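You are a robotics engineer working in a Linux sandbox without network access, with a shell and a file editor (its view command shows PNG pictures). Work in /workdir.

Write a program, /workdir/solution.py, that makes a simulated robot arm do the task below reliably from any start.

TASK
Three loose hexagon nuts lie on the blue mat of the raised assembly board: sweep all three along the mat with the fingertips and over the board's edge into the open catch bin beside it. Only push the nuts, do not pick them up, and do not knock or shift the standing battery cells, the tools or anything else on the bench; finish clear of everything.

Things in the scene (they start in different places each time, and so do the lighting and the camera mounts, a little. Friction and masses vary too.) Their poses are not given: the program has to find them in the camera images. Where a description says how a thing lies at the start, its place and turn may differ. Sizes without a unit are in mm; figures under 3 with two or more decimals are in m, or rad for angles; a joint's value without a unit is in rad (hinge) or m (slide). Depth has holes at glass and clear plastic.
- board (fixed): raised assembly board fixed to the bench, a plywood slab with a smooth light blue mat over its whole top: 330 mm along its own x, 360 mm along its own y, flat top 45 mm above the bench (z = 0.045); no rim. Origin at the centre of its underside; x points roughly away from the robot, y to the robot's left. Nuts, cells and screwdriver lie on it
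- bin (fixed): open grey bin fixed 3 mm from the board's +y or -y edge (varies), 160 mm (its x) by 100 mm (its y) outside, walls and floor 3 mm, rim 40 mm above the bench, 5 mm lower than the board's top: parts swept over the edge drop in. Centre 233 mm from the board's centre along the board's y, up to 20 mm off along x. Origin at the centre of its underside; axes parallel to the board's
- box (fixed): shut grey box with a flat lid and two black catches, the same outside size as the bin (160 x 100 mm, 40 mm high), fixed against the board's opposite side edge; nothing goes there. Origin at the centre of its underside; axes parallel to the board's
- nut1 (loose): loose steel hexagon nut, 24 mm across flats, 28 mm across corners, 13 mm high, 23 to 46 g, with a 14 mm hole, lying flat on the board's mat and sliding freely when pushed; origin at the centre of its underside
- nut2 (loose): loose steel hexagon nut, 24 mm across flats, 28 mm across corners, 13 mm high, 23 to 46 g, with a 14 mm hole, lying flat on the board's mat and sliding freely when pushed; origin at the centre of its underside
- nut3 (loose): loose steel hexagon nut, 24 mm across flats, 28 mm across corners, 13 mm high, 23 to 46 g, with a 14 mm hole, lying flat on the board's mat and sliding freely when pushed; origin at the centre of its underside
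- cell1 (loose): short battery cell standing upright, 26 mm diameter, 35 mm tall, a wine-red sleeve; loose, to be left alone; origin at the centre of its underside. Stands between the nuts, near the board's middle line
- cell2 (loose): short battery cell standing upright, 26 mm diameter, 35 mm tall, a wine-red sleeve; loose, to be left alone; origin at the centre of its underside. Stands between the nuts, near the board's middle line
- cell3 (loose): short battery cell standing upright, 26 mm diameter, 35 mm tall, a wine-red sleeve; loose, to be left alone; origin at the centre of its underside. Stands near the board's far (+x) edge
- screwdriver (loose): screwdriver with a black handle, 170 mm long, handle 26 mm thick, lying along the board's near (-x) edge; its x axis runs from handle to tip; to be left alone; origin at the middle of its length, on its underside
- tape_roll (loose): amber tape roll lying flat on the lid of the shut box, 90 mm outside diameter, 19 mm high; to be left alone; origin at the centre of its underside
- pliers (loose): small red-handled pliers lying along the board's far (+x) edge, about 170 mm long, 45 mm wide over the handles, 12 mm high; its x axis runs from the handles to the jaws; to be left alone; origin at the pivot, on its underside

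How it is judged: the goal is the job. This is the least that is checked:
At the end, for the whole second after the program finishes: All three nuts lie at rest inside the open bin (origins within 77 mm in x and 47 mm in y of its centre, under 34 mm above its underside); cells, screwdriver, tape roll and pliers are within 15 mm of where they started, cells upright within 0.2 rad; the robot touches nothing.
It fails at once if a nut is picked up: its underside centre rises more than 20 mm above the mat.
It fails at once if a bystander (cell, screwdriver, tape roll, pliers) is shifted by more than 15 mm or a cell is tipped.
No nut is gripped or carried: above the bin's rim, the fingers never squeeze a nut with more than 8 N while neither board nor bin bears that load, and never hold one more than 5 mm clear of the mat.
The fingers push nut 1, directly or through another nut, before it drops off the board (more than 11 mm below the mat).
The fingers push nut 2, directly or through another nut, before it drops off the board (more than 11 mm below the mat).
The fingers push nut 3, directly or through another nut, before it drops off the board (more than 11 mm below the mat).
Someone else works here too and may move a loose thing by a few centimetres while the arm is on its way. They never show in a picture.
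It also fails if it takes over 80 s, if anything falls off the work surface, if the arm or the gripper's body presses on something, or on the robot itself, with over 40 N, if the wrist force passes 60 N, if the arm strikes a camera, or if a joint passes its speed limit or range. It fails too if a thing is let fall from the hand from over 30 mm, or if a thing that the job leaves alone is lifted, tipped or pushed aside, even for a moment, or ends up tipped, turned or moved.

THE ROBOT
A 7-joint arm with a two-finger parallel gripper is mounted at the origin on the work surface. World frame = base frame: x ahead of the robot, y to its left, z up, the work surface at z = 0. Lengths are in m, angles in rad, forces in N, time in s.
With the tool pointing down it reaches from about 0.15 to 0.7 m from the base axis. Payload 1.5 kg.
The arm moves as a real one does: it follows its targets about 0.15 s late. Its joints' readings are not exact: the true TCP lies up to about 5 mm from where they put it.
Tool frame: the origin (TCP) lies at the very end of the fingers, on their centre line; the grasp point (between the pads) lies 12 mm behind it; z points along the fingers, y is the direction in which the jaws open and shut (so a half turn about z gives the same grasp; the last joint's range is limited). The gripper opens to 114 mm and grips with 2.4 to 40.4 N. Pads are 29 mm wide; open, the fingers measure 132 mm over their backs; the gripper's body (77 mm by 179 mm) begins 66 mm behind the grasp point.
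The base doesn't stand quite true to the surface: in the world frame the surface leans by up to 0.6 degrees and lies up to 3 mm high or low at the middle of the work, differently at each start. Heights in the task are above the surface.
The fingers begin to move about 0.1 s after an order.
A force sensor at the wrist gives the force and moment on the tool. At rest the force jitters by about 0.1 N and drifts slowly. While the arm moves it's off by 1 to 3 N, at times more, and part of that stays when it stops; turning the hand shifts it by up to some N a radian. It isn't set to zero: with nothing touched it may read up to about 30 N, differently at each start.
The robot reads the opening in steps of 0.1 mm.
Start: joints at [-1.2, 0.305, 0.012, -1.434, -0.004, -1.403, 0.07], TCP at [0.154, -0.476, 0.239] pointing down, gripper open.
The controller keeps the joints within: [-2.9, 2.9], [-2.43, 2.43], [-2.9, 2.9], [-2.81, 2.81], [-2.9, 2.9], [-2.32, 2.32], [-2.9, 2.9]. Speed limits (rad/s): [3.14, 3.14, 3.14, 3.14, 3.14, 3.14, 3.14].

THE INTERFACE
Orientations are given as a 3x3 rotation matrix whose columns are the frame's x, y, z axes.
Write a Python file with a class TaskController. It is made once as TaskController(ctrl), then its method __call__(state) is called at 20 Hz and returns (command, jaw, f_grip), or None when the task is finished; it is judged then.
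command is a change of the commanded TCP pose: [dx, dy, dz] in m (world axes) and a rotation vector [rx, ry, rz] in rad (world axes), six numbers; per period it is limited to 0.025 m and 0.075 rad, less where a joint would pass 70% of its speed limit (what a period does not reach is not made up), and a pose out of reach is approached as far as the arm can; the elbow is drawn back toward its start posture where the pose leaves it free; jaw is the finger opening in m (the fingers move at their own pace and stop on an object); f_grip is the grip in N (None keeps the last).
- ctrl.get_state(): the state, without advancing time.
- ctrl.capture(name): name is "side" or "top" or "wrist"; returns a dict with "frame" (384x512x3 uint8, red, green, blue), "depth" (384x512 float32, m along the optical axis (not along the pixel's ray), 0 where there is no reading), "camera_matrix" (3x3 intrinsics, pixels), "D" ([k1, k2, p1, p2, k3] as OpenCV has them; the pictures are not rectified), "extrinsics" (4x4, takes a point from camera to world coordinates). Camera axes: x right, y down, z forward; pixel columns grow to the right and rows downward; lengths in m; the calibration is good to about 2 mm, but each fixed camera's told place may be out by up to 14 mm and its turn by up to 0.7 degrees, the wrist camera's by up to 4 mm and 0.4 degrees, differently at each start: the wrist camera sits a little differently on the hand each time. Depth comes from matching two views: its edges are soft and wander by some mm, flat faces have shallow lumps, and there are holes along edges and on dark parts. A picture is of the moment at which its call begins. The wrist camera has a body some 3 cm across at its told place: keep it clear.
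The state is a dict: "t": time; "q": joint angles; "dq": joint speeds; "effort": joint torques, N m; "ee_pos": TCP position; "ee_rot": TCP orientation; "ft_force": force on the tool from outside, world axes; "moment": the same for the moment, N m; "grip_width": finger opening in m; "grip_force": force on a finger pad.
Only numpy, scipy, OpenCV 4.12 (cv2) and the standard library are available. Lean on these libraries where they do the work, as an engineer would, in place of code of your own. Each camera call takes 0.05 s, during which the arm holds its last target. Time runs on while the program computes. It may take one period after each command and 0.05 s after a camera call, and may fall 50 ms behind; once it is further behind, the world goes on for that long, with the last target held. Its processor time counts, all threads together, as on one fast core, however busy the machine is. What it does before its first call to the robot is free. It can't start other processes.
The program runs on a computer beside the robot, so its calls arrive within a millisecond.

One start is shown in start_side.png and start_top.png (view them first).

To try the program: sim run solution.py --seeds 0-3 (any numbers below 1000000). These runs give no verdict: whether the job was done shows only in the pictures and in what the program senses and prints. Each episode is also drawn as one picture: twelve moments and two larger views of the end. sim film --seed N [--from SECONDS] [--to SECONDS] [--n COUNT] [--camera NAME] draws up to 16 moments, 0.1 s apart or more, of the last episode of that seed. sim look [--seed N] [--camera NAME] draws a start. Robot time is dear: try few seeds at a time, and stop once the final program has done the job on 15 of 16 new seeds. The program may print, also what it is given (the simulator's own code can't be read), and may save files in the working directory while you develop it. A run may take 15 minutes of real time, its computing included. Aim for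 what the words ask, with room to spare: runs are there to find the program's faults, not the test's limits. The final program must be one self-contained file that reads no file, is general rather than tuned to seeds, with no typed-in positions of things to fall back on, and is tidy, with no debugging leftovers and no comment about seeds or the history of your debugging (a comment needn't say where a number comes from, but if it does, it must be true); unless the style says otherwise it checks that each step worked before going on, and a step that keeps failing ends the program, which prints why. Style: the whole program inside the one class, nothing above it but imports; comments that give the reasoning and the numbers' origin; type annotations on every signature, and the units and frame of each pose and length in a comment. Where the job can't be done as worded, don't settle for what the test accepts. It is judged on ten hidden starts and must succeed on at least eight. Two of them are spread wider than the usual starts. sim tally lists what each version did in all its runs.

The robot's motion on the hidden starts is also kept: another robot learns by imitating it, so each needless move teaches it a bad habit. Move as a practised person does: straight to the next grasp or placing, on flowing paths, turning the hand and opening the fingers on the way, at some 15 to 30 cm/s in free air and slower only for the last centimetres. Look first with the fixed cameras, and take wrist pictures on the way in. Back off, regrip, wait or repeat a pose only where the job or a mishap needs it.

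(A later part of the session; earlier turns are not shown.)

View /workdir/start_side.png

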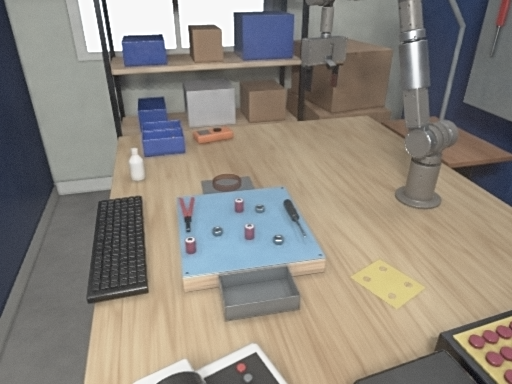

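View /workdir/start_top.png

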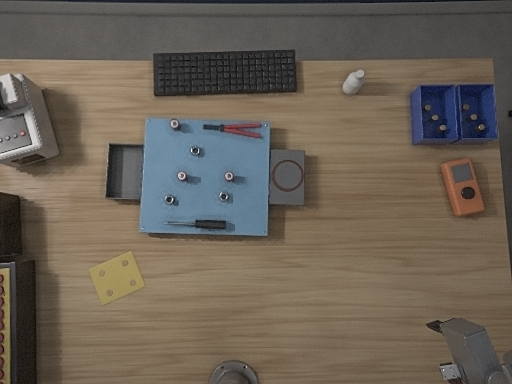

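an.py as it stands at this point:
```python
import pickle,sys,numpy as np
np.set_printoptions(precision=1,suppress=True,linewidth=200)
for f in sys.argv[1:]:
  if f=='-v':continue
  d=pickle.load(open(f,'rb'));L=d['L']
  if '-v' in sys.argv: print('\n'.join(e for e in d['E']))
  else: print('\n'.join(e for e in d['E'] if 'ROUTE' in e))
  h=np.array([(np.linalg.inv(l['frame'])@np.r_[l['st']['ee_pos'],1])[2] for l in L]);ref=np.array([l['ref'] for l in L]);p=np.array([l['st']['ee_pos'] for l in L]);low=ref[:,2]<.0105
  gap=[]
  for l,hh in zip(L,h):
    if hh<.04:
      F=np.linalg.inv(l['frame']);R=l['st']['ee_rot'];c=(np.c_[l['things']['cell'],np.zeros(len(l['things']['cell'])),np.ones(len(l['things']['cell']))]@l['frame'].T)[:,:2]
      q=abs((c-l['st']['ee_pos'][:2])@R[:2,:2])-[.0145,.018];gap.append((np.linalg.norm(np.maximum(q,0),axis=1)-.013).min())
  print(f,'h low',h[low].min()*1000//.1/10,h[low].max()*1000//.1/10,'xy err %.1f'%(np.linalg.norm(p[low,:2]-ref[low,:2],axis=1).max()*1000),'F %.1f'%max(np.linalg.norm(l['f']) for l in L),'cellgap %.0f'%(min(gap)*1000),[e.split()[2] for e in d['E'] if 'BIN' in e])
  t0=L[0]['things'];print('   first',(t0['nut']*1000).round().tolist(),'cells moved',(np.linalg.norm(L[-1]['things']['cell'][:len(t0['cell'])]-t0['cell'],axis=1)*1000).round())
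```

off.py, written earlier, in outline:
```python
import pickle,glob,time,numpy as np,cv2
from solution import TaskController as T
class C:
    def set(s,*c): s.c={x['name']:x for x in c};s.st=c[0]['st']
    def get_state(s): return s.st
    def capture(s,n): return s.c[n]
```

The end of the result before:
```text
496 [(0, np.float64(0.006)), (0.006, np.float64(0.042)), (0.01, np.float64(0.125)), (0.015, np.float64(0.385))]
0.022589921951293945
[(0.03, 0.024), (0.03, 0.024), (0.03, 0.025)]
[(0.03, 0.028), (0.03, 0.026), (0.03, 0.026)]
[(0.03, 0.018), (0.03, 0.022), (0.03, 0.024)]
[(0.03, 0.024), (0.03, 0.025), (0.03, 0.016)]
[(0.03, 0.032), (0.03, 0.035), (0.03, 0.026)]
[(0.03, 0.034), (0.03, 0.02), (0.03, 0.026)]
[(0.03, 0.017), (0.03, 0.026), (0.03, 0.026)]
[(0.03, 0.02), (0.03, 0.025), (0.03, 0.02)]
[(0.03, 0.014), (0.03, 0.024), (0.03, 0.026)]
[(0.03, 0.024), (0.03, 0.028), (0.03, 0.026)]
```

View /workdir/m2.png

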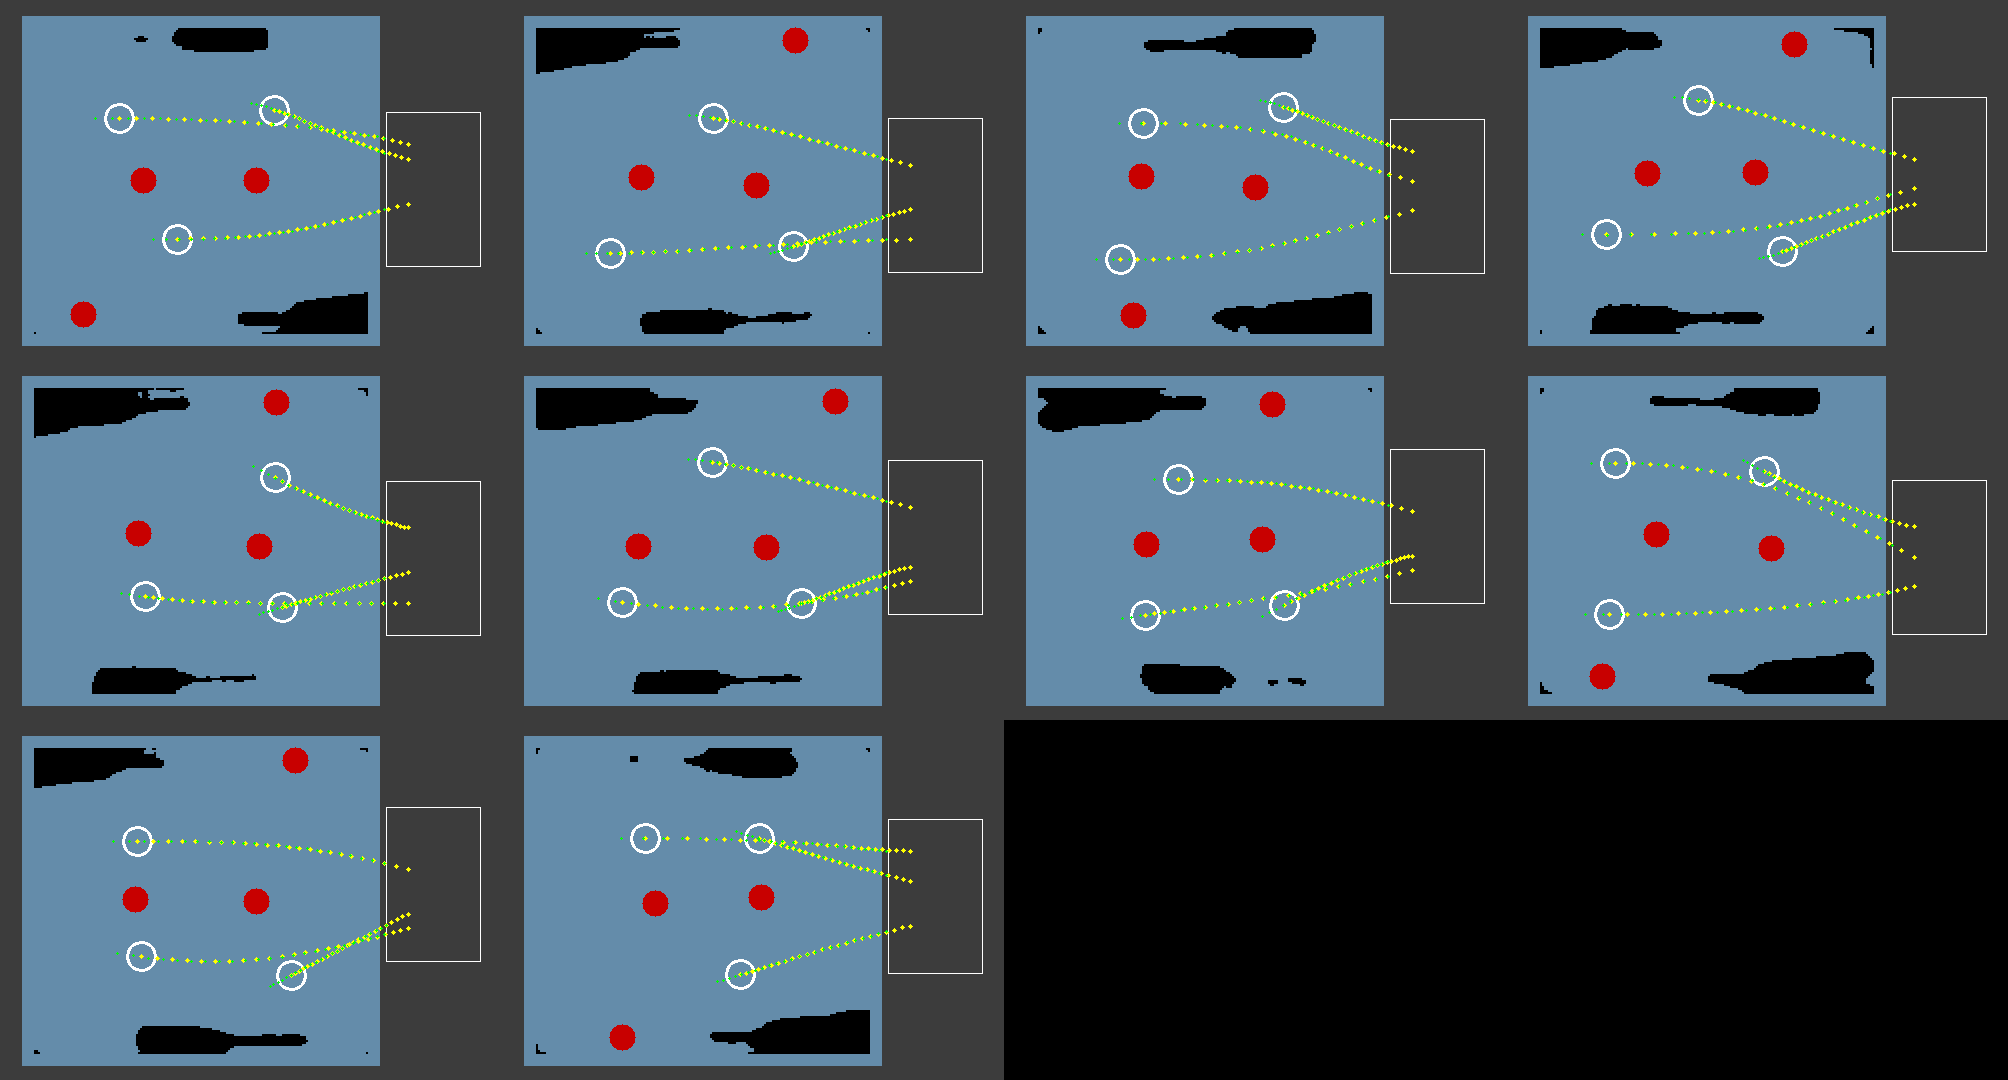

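```bash
cd /workdir; sim run solution.py --seeds 100-103 | grep -v printed; sim run solution.py --seeds 104-107 | grep -v printed
```

```text
seed 100: ran (15.8 s)
  peaks (forces smoothed over 0.04 s; joint_speed as a share of its limit): {'wrist_N': 1.54, 'joint_speed': 0.27}
    Done: all three nuts were swept into the bin.
seed 101: ran (15.4 s)
  peaks (forces smoothed over 0.04 s; joint_speed as a share of its limit): {'wrist_N': 3.2, 'joint_speed': 0.37}
    Done: all three nuts were swept into the bin.
seed 102: ran (16.02 s, 0.07 s of it while the program computed)
  peaks (forces smoothed over 0.04 s; joint_speed as a share of its limit): {'wrist_N': 1.61, 'joint_speed': 0.24}
    Done: all three nuts were swept into the bin.
seed 103: ran (14.7 s)
  peaks (forces smoothed over 0.04 s; joint_speed as a share of its limit): {'wrist_N': 1.77, 'joint_speed': 0.35}
    Done: all three nuts were swept into the bin.
seed 100 drawn, picture: /workdir/pics/film_28_100.png
seed 101 drawn, picture: /workdir/pics/film_28_101.png
seed 102 drawn, picture: /workdir/pics/film_28_102.png
seed 103 drawn, picture: /workdir/pics/film_28_103.png
4 run
seed 104: ran (15.1 s, 0.05 s of it while the program computed)
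  peaks (forces smoothed over 0.04 s; joint_speed as a share of its limit): {'wrist_N': 1.7, 'joint_speed': 0.23}
    Done: all three nuts were swept into the bin.
seed 105: ran (16.33 s, 0.08 s of it while the program computed)
  peaks (forces smoothed over 0.04 s; joint_speed as a share of its limit): {'wrist_N': 1.87, 'joint_speed': 0.24}
    Done: all three nuts were swept into the bin.
seed 106: ran (15.6 s)
  peaks (forces smoothed over 0.04 s; joint_speed as a share of its limit): {'wrist_N': 1.91, 'joint_speed': 0.29}
    Done: all three nuts were swept into the bin.
seed 107: ran (15.36 s, 0.06 s of it while the program computed)
  peaks (forces smoothed over 0.04 s; joint_speed as a share of its limit): {'wrist_N': 1.82, 'joint_speed': 0.27}
    Done: all three nuts were swept into the bin.
seed 104 drawn, picture: /workdir/pics/film_32_104.png
seed 105 drawn, picture: /workdir/pics/film_32_105.png
seed 106 drawn, picture: /workdir/pics/film_32_106.png
seed 107 drawn, picture: /workdir/pics/film_32_107.png
4 run
```

```bash
cd /workdir; sim run solution.py --seeds 108-111 | grep -v "printed\|drawn"; sim run solution.py --seeds 112-115 | grep -v "printed\|drawn"; python3 -c "
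import cv2,glob,numpy as np
I=[cv2.imread(glob.glob('pics/film_*_%d.png'%s)[0])[675:] for s in range(100,116)]
I=[np.hstack([i[:400,100:520],cv2.resize(i[90:350,670:1060],(600,400))]) for i in I]
for k in(0,1):cv2.imwrite('m%d.png'%k,np.vstack([np.hstack(I[8*k+i:8*k+i+2]) for i in range(0,8,2)]))"
```

View /workdir/m0.png

View /workdir/m1.png

```text
seed 108: ran (15.68 s, 0.13 s of it while the program computed)
  peaks (forces smoothed over 0.04 s; joint_speed as a share of its limit): {'wrist_N': 2.07, 'joint_speed': 0.33}
    Done: all three nuts were swept into the bin.
seed 109: ran (14.95 s)
  peaks (forces smoothed over 0.04 s; joint_speed as a share of its limit): {'wrist_N': 1.92, 'joint_speed': 0.24}
    Done: all three nuts were swept into the bin.
seed 110: ran (15.93 s, 0.23 s of it while the program computed)
  peaks (forces smoothed over 0.04 s; joint_speed as a share of its limit): {'wrist_N': 2.32, 'joint_speed': 0.31}
    Done: all three nuts were swept into the bin.
seed 111: ran (14.82 s, 0.23 s of it while the program computed)
  peaks (forces smoothed over 0.04 s; joint_speed as a share of its limit): {'wrist_N': 1.86, 'joint_speed': 0.3}
    Done: all three nuts were swept into the bin.
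4 run
seed 112: ran (18.25 s)
  peaks (forces smoothed over 0.04 s; joint_speed as a share of its limit): {'wrist_N': 1.97, 'joint_speed': 0.26}
    Planning again at 14.9 s: the nut did not arrive in the bin.
    Planning again at 14.9 s: no further nut can be found on the mat.
    Planning again at 16.2 s: no further nut can be found on the mat.
    Planning again at 16.4 s: no further nut can be found on the mat.
    Planning again at 16.6 s: no further nut can be found on the mat.
    Stopped with 2 of 3 nuts seen in the bin: no further nut can be found on the mat, and trying again did not help.
seed 113: ran (15.91 s, 0.06 s of it while the program computed)
  peaks (forces smoothed over 0.04 s; joint_speed as a share of its limit): {'wrist_N': 1.63, 'joint_speed': 0.28}
    Done: all three nuts were swept into the bin.
seed 114: ran (17.85 s)
  peaks (forces smoothed over 0.04 s; joint_speed as a share of its limit): {'wrist_N': 1.89, 'joint_speed': 0.27}
    Planning again at 14.5 s: the nut did not arrive in the bin.
    Planning again at 14.5 s: no further nut can be found on the mat.
    Planning again at 15.8 s: no further nut can be found on the mat.
    Planning again at 16.0 s: no further nut can be found on the mat.
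    Planning again at 16.2 s: no further nut can be found on the mat.
    Stopped with 2 of 3 nuts seen in the bin: no further nut can be found on the mat, and trying again did not help.
seed 115: ran (16.75 s)
  peaks (forces smoothed over 0.04 s; joint_speed as a share of its limit): {'wrist_N': 1.8, 'joint_speed': 0.28}
    Done: all three nuts were swept into the bin.
4 run
```

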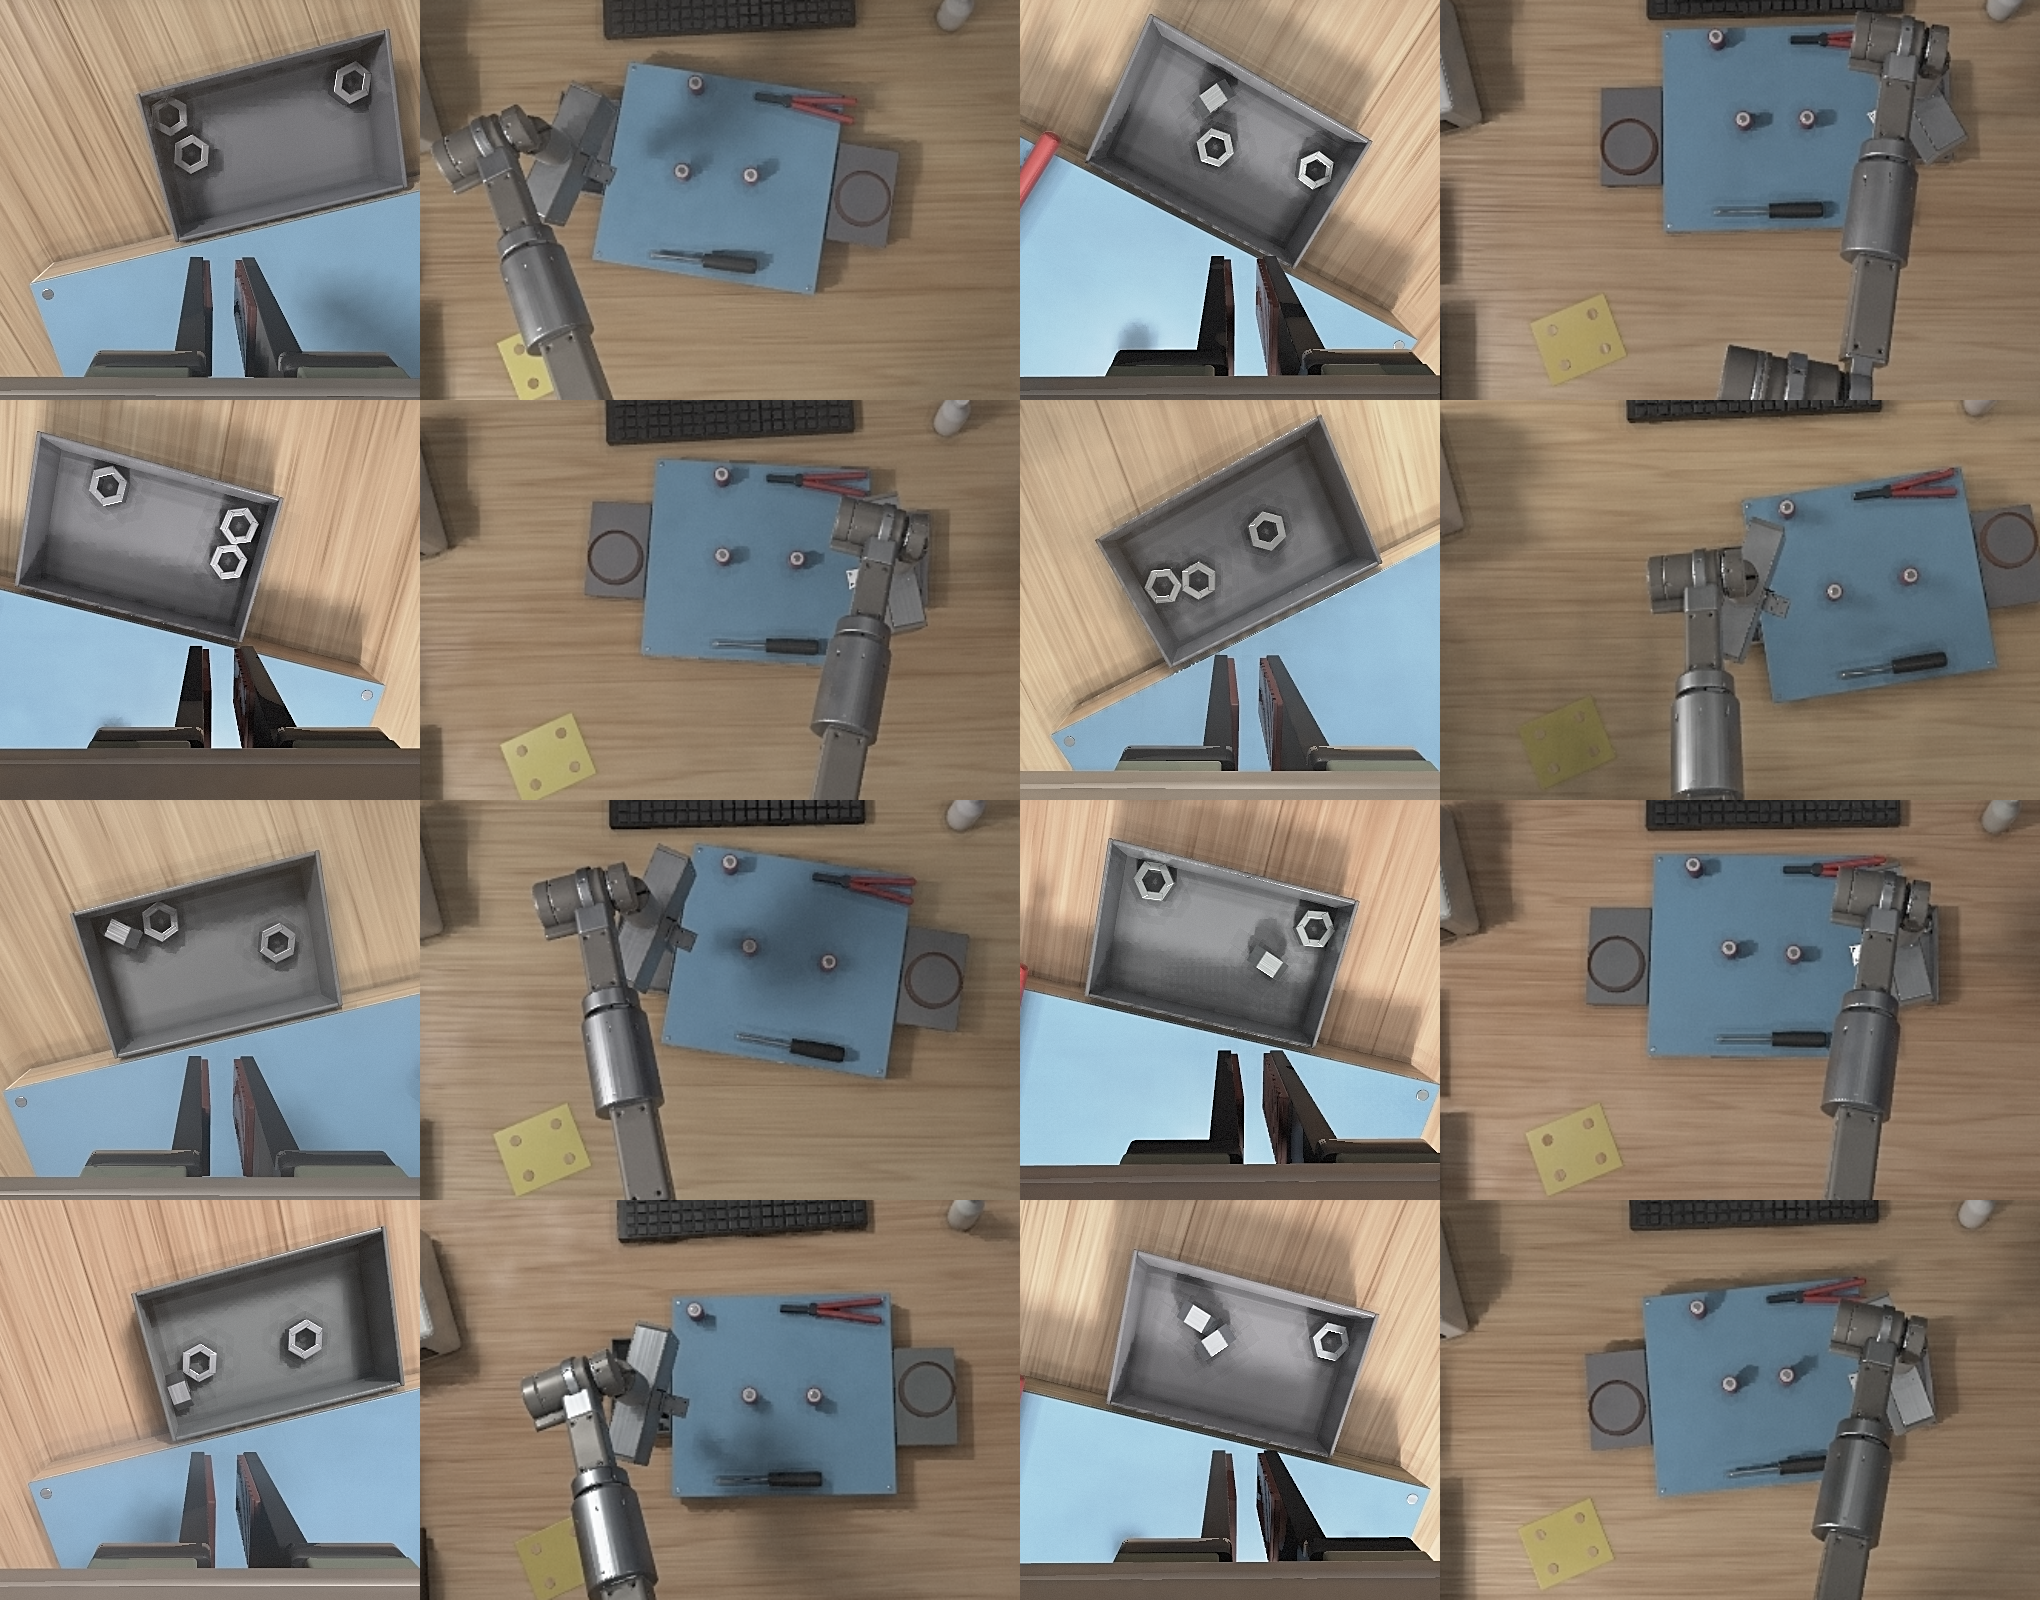

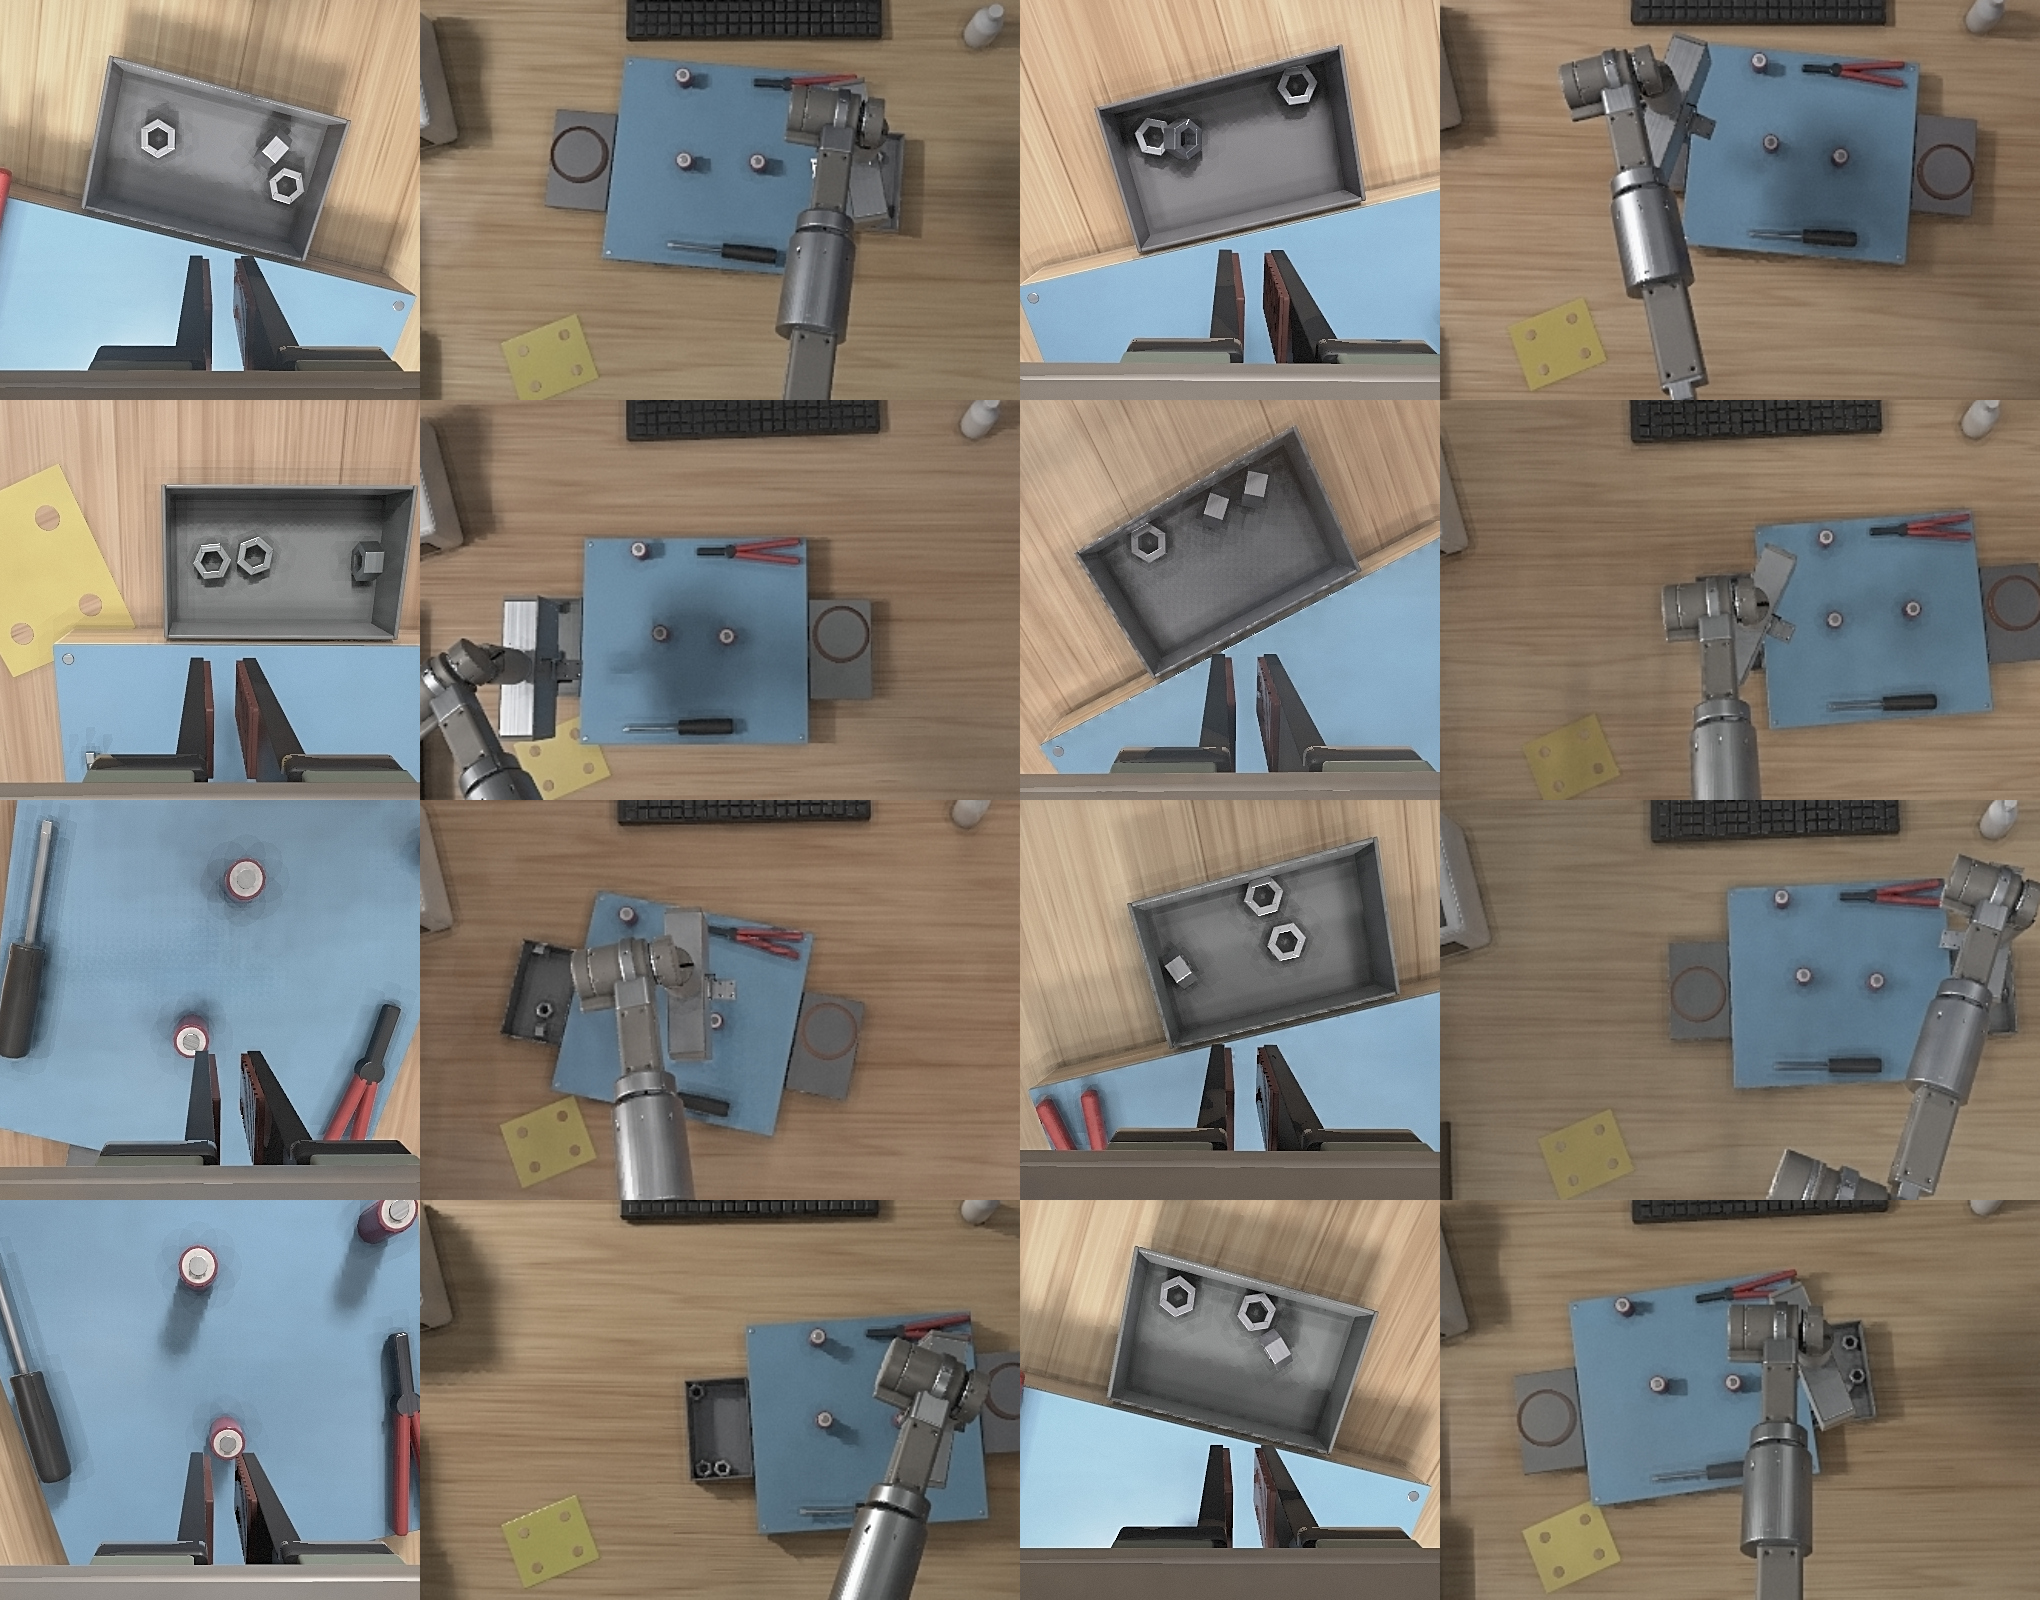

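```bash
cd /workdir; sed -i "s/P=s.P\[:2\]+s.P\[-2:\]/P=s.P[:2]+s.K+s.P[-1:]/; s/s.L=\[\];/s.L=[];s.K=[];/; s/r=super()._count_in_bin(v);/r=super()._count_in_bin(v);s.K.append(s.P[-1]);/" mk.sh; sh mk.sh; mkdir -p C; mv rec/* C/; sim run dev.py --seeds 112,114,115 | grep rec/; python3 an.py rec/*.pkl | grep -v "ROUTE\|first"
cat > t4.py <<'E'
from off import *
from scipy import ndimage
def count(self,view):
    p=self._points(view,self.frame);u,v,h=np.moveaxis(p,2,0)
    m=(abs(u-self.BIN_U)<self.BIN_HALF_U)&(abs(v-self.bin_v)<self.BIN_HALF_V)&(h>self.FLOOR_H+.008)&(h<self.RIM_H-.005)
    g=np.zeros(self.u.shape,np.uint8);g[self._square_of(p[m])]=1;g0=g.copy()
    g=cv2.morphologyEx(ndimage.binary_fill_holes(g).astype(np.uint8) if 0 else g,cv2.MORPH_CLOSE,self._ring(0,.008))
    g=cv2.morphologyEx(g,cv2.MORPH_OPEN,self._ring(0,.006))
    n,l,s,_=cv2.connectedComponentsWithStats(g)
    return s[1:,4]*4,(g0*100+g*150)[60:160,235:301]
M=[]
for f in sorted(glob.glob('rec/*.pkl'))+sorted(glob.glob('old/*.pkl')+glob.glob('B/*.pkl')):
    d=pickle.load(open(f,'rb'));ts=[float(e.split()[0])-.05 for e in d['E'] if 'BIN' in e]
    w=[min([p for p in d['P'] if p['name']=='wrist'],key=lambda p:abs(p['st']['t']-t)) for t in ts][:4]
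    c=C();t=T(c);t.mount=d['mount'];t.bin_v=d['bin_v'];o=[];R=[]
    for p in w:
        t.frame=min(d['L'],key=lambda l:abs(l['st']['t']-p['st']['t']))['frame'];c.set(p);a,im=count(t,t._shoot('wrist'));o.append(a.tolist());R.append(im)
    print(f,o);M.append(np.vstack(R+[R[0]*0]*(4-len(R))))
cv2.imwrite('m.png',cv2.resize(np.hstack(M),None,fx=2,fy=2,interpolation=0))
E
python3 t4.py
```

View /workdir/m.png

```text
    rec/3743103.pkl mount [-0.002  -0.0024  0.0011] bin_v 0.017 tie [-0.004 -0.013 -0.006]
    rec/4073628.pkl mount [-0.0003 -0.0001 -0.0018] bin_v -0.003 tie [ 0.011  0.014 -0.009]
    rec/3823084.pkl mount [-0.0033  0.0002 -0.0036] bin_v -0.014 tie [ 0.004  0.004 -0.004]
rec/3743103.pkl h low 5.9 9.5 xy err 3.9 F 4.3 cellgap 20 ['0.96', '2.04', '2.35', '2.24']
rec/3823084.pkl h low 4.3 11.0 xy err 4.5 F 3.9 cellgap 23 ['1.46', '2.22', '2.80']
rec/4073628.pkl h low 4.7 11.2 xy err 4.7 F 5.5 cellgap 26 ['0.94', '2.23', '2.55']
rec/3743103.pkl [[568], [1044], [312, 640, 548], [340, 608, 516]]
rec/3823084.pkl [[884], [796, 620], [1404, 760]]
rec/4073628.pkl [[656], [872, 1020], [632, 460, 1028]]
B/3941780.pkl [[1048], [1000, 144, 592], [932, 1312]]
B/4007304.pkl [[468], [1352, 624], [2104, 936]]
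old/3684731.pkl [[656], [560, 600], [1080, 576]]
old/3812975.pkl [[724], [516, 560], [1016, 1228]]
old/3909097.pkl [[1076], [988, 524], [984, 600, 764]]
old/3930711.pkl [[836], [764, 780], [636, 1560]]
old/3936156.pkl [[704], [596, 604], [596, 600, 796]]
old/4078381.pkl [[1032], [648, 1040], [576, 1956]]
old/4194347.pkl [[656], [780, 576], [1052, 1188]]
old/4247192.pkl [[656], [676, 796], [1740, 700]]
old/4256382.pkl [[524], [1176], [1648]]
old/4291631.pkl [[1000], [932, 680], [1620, 748]]
```

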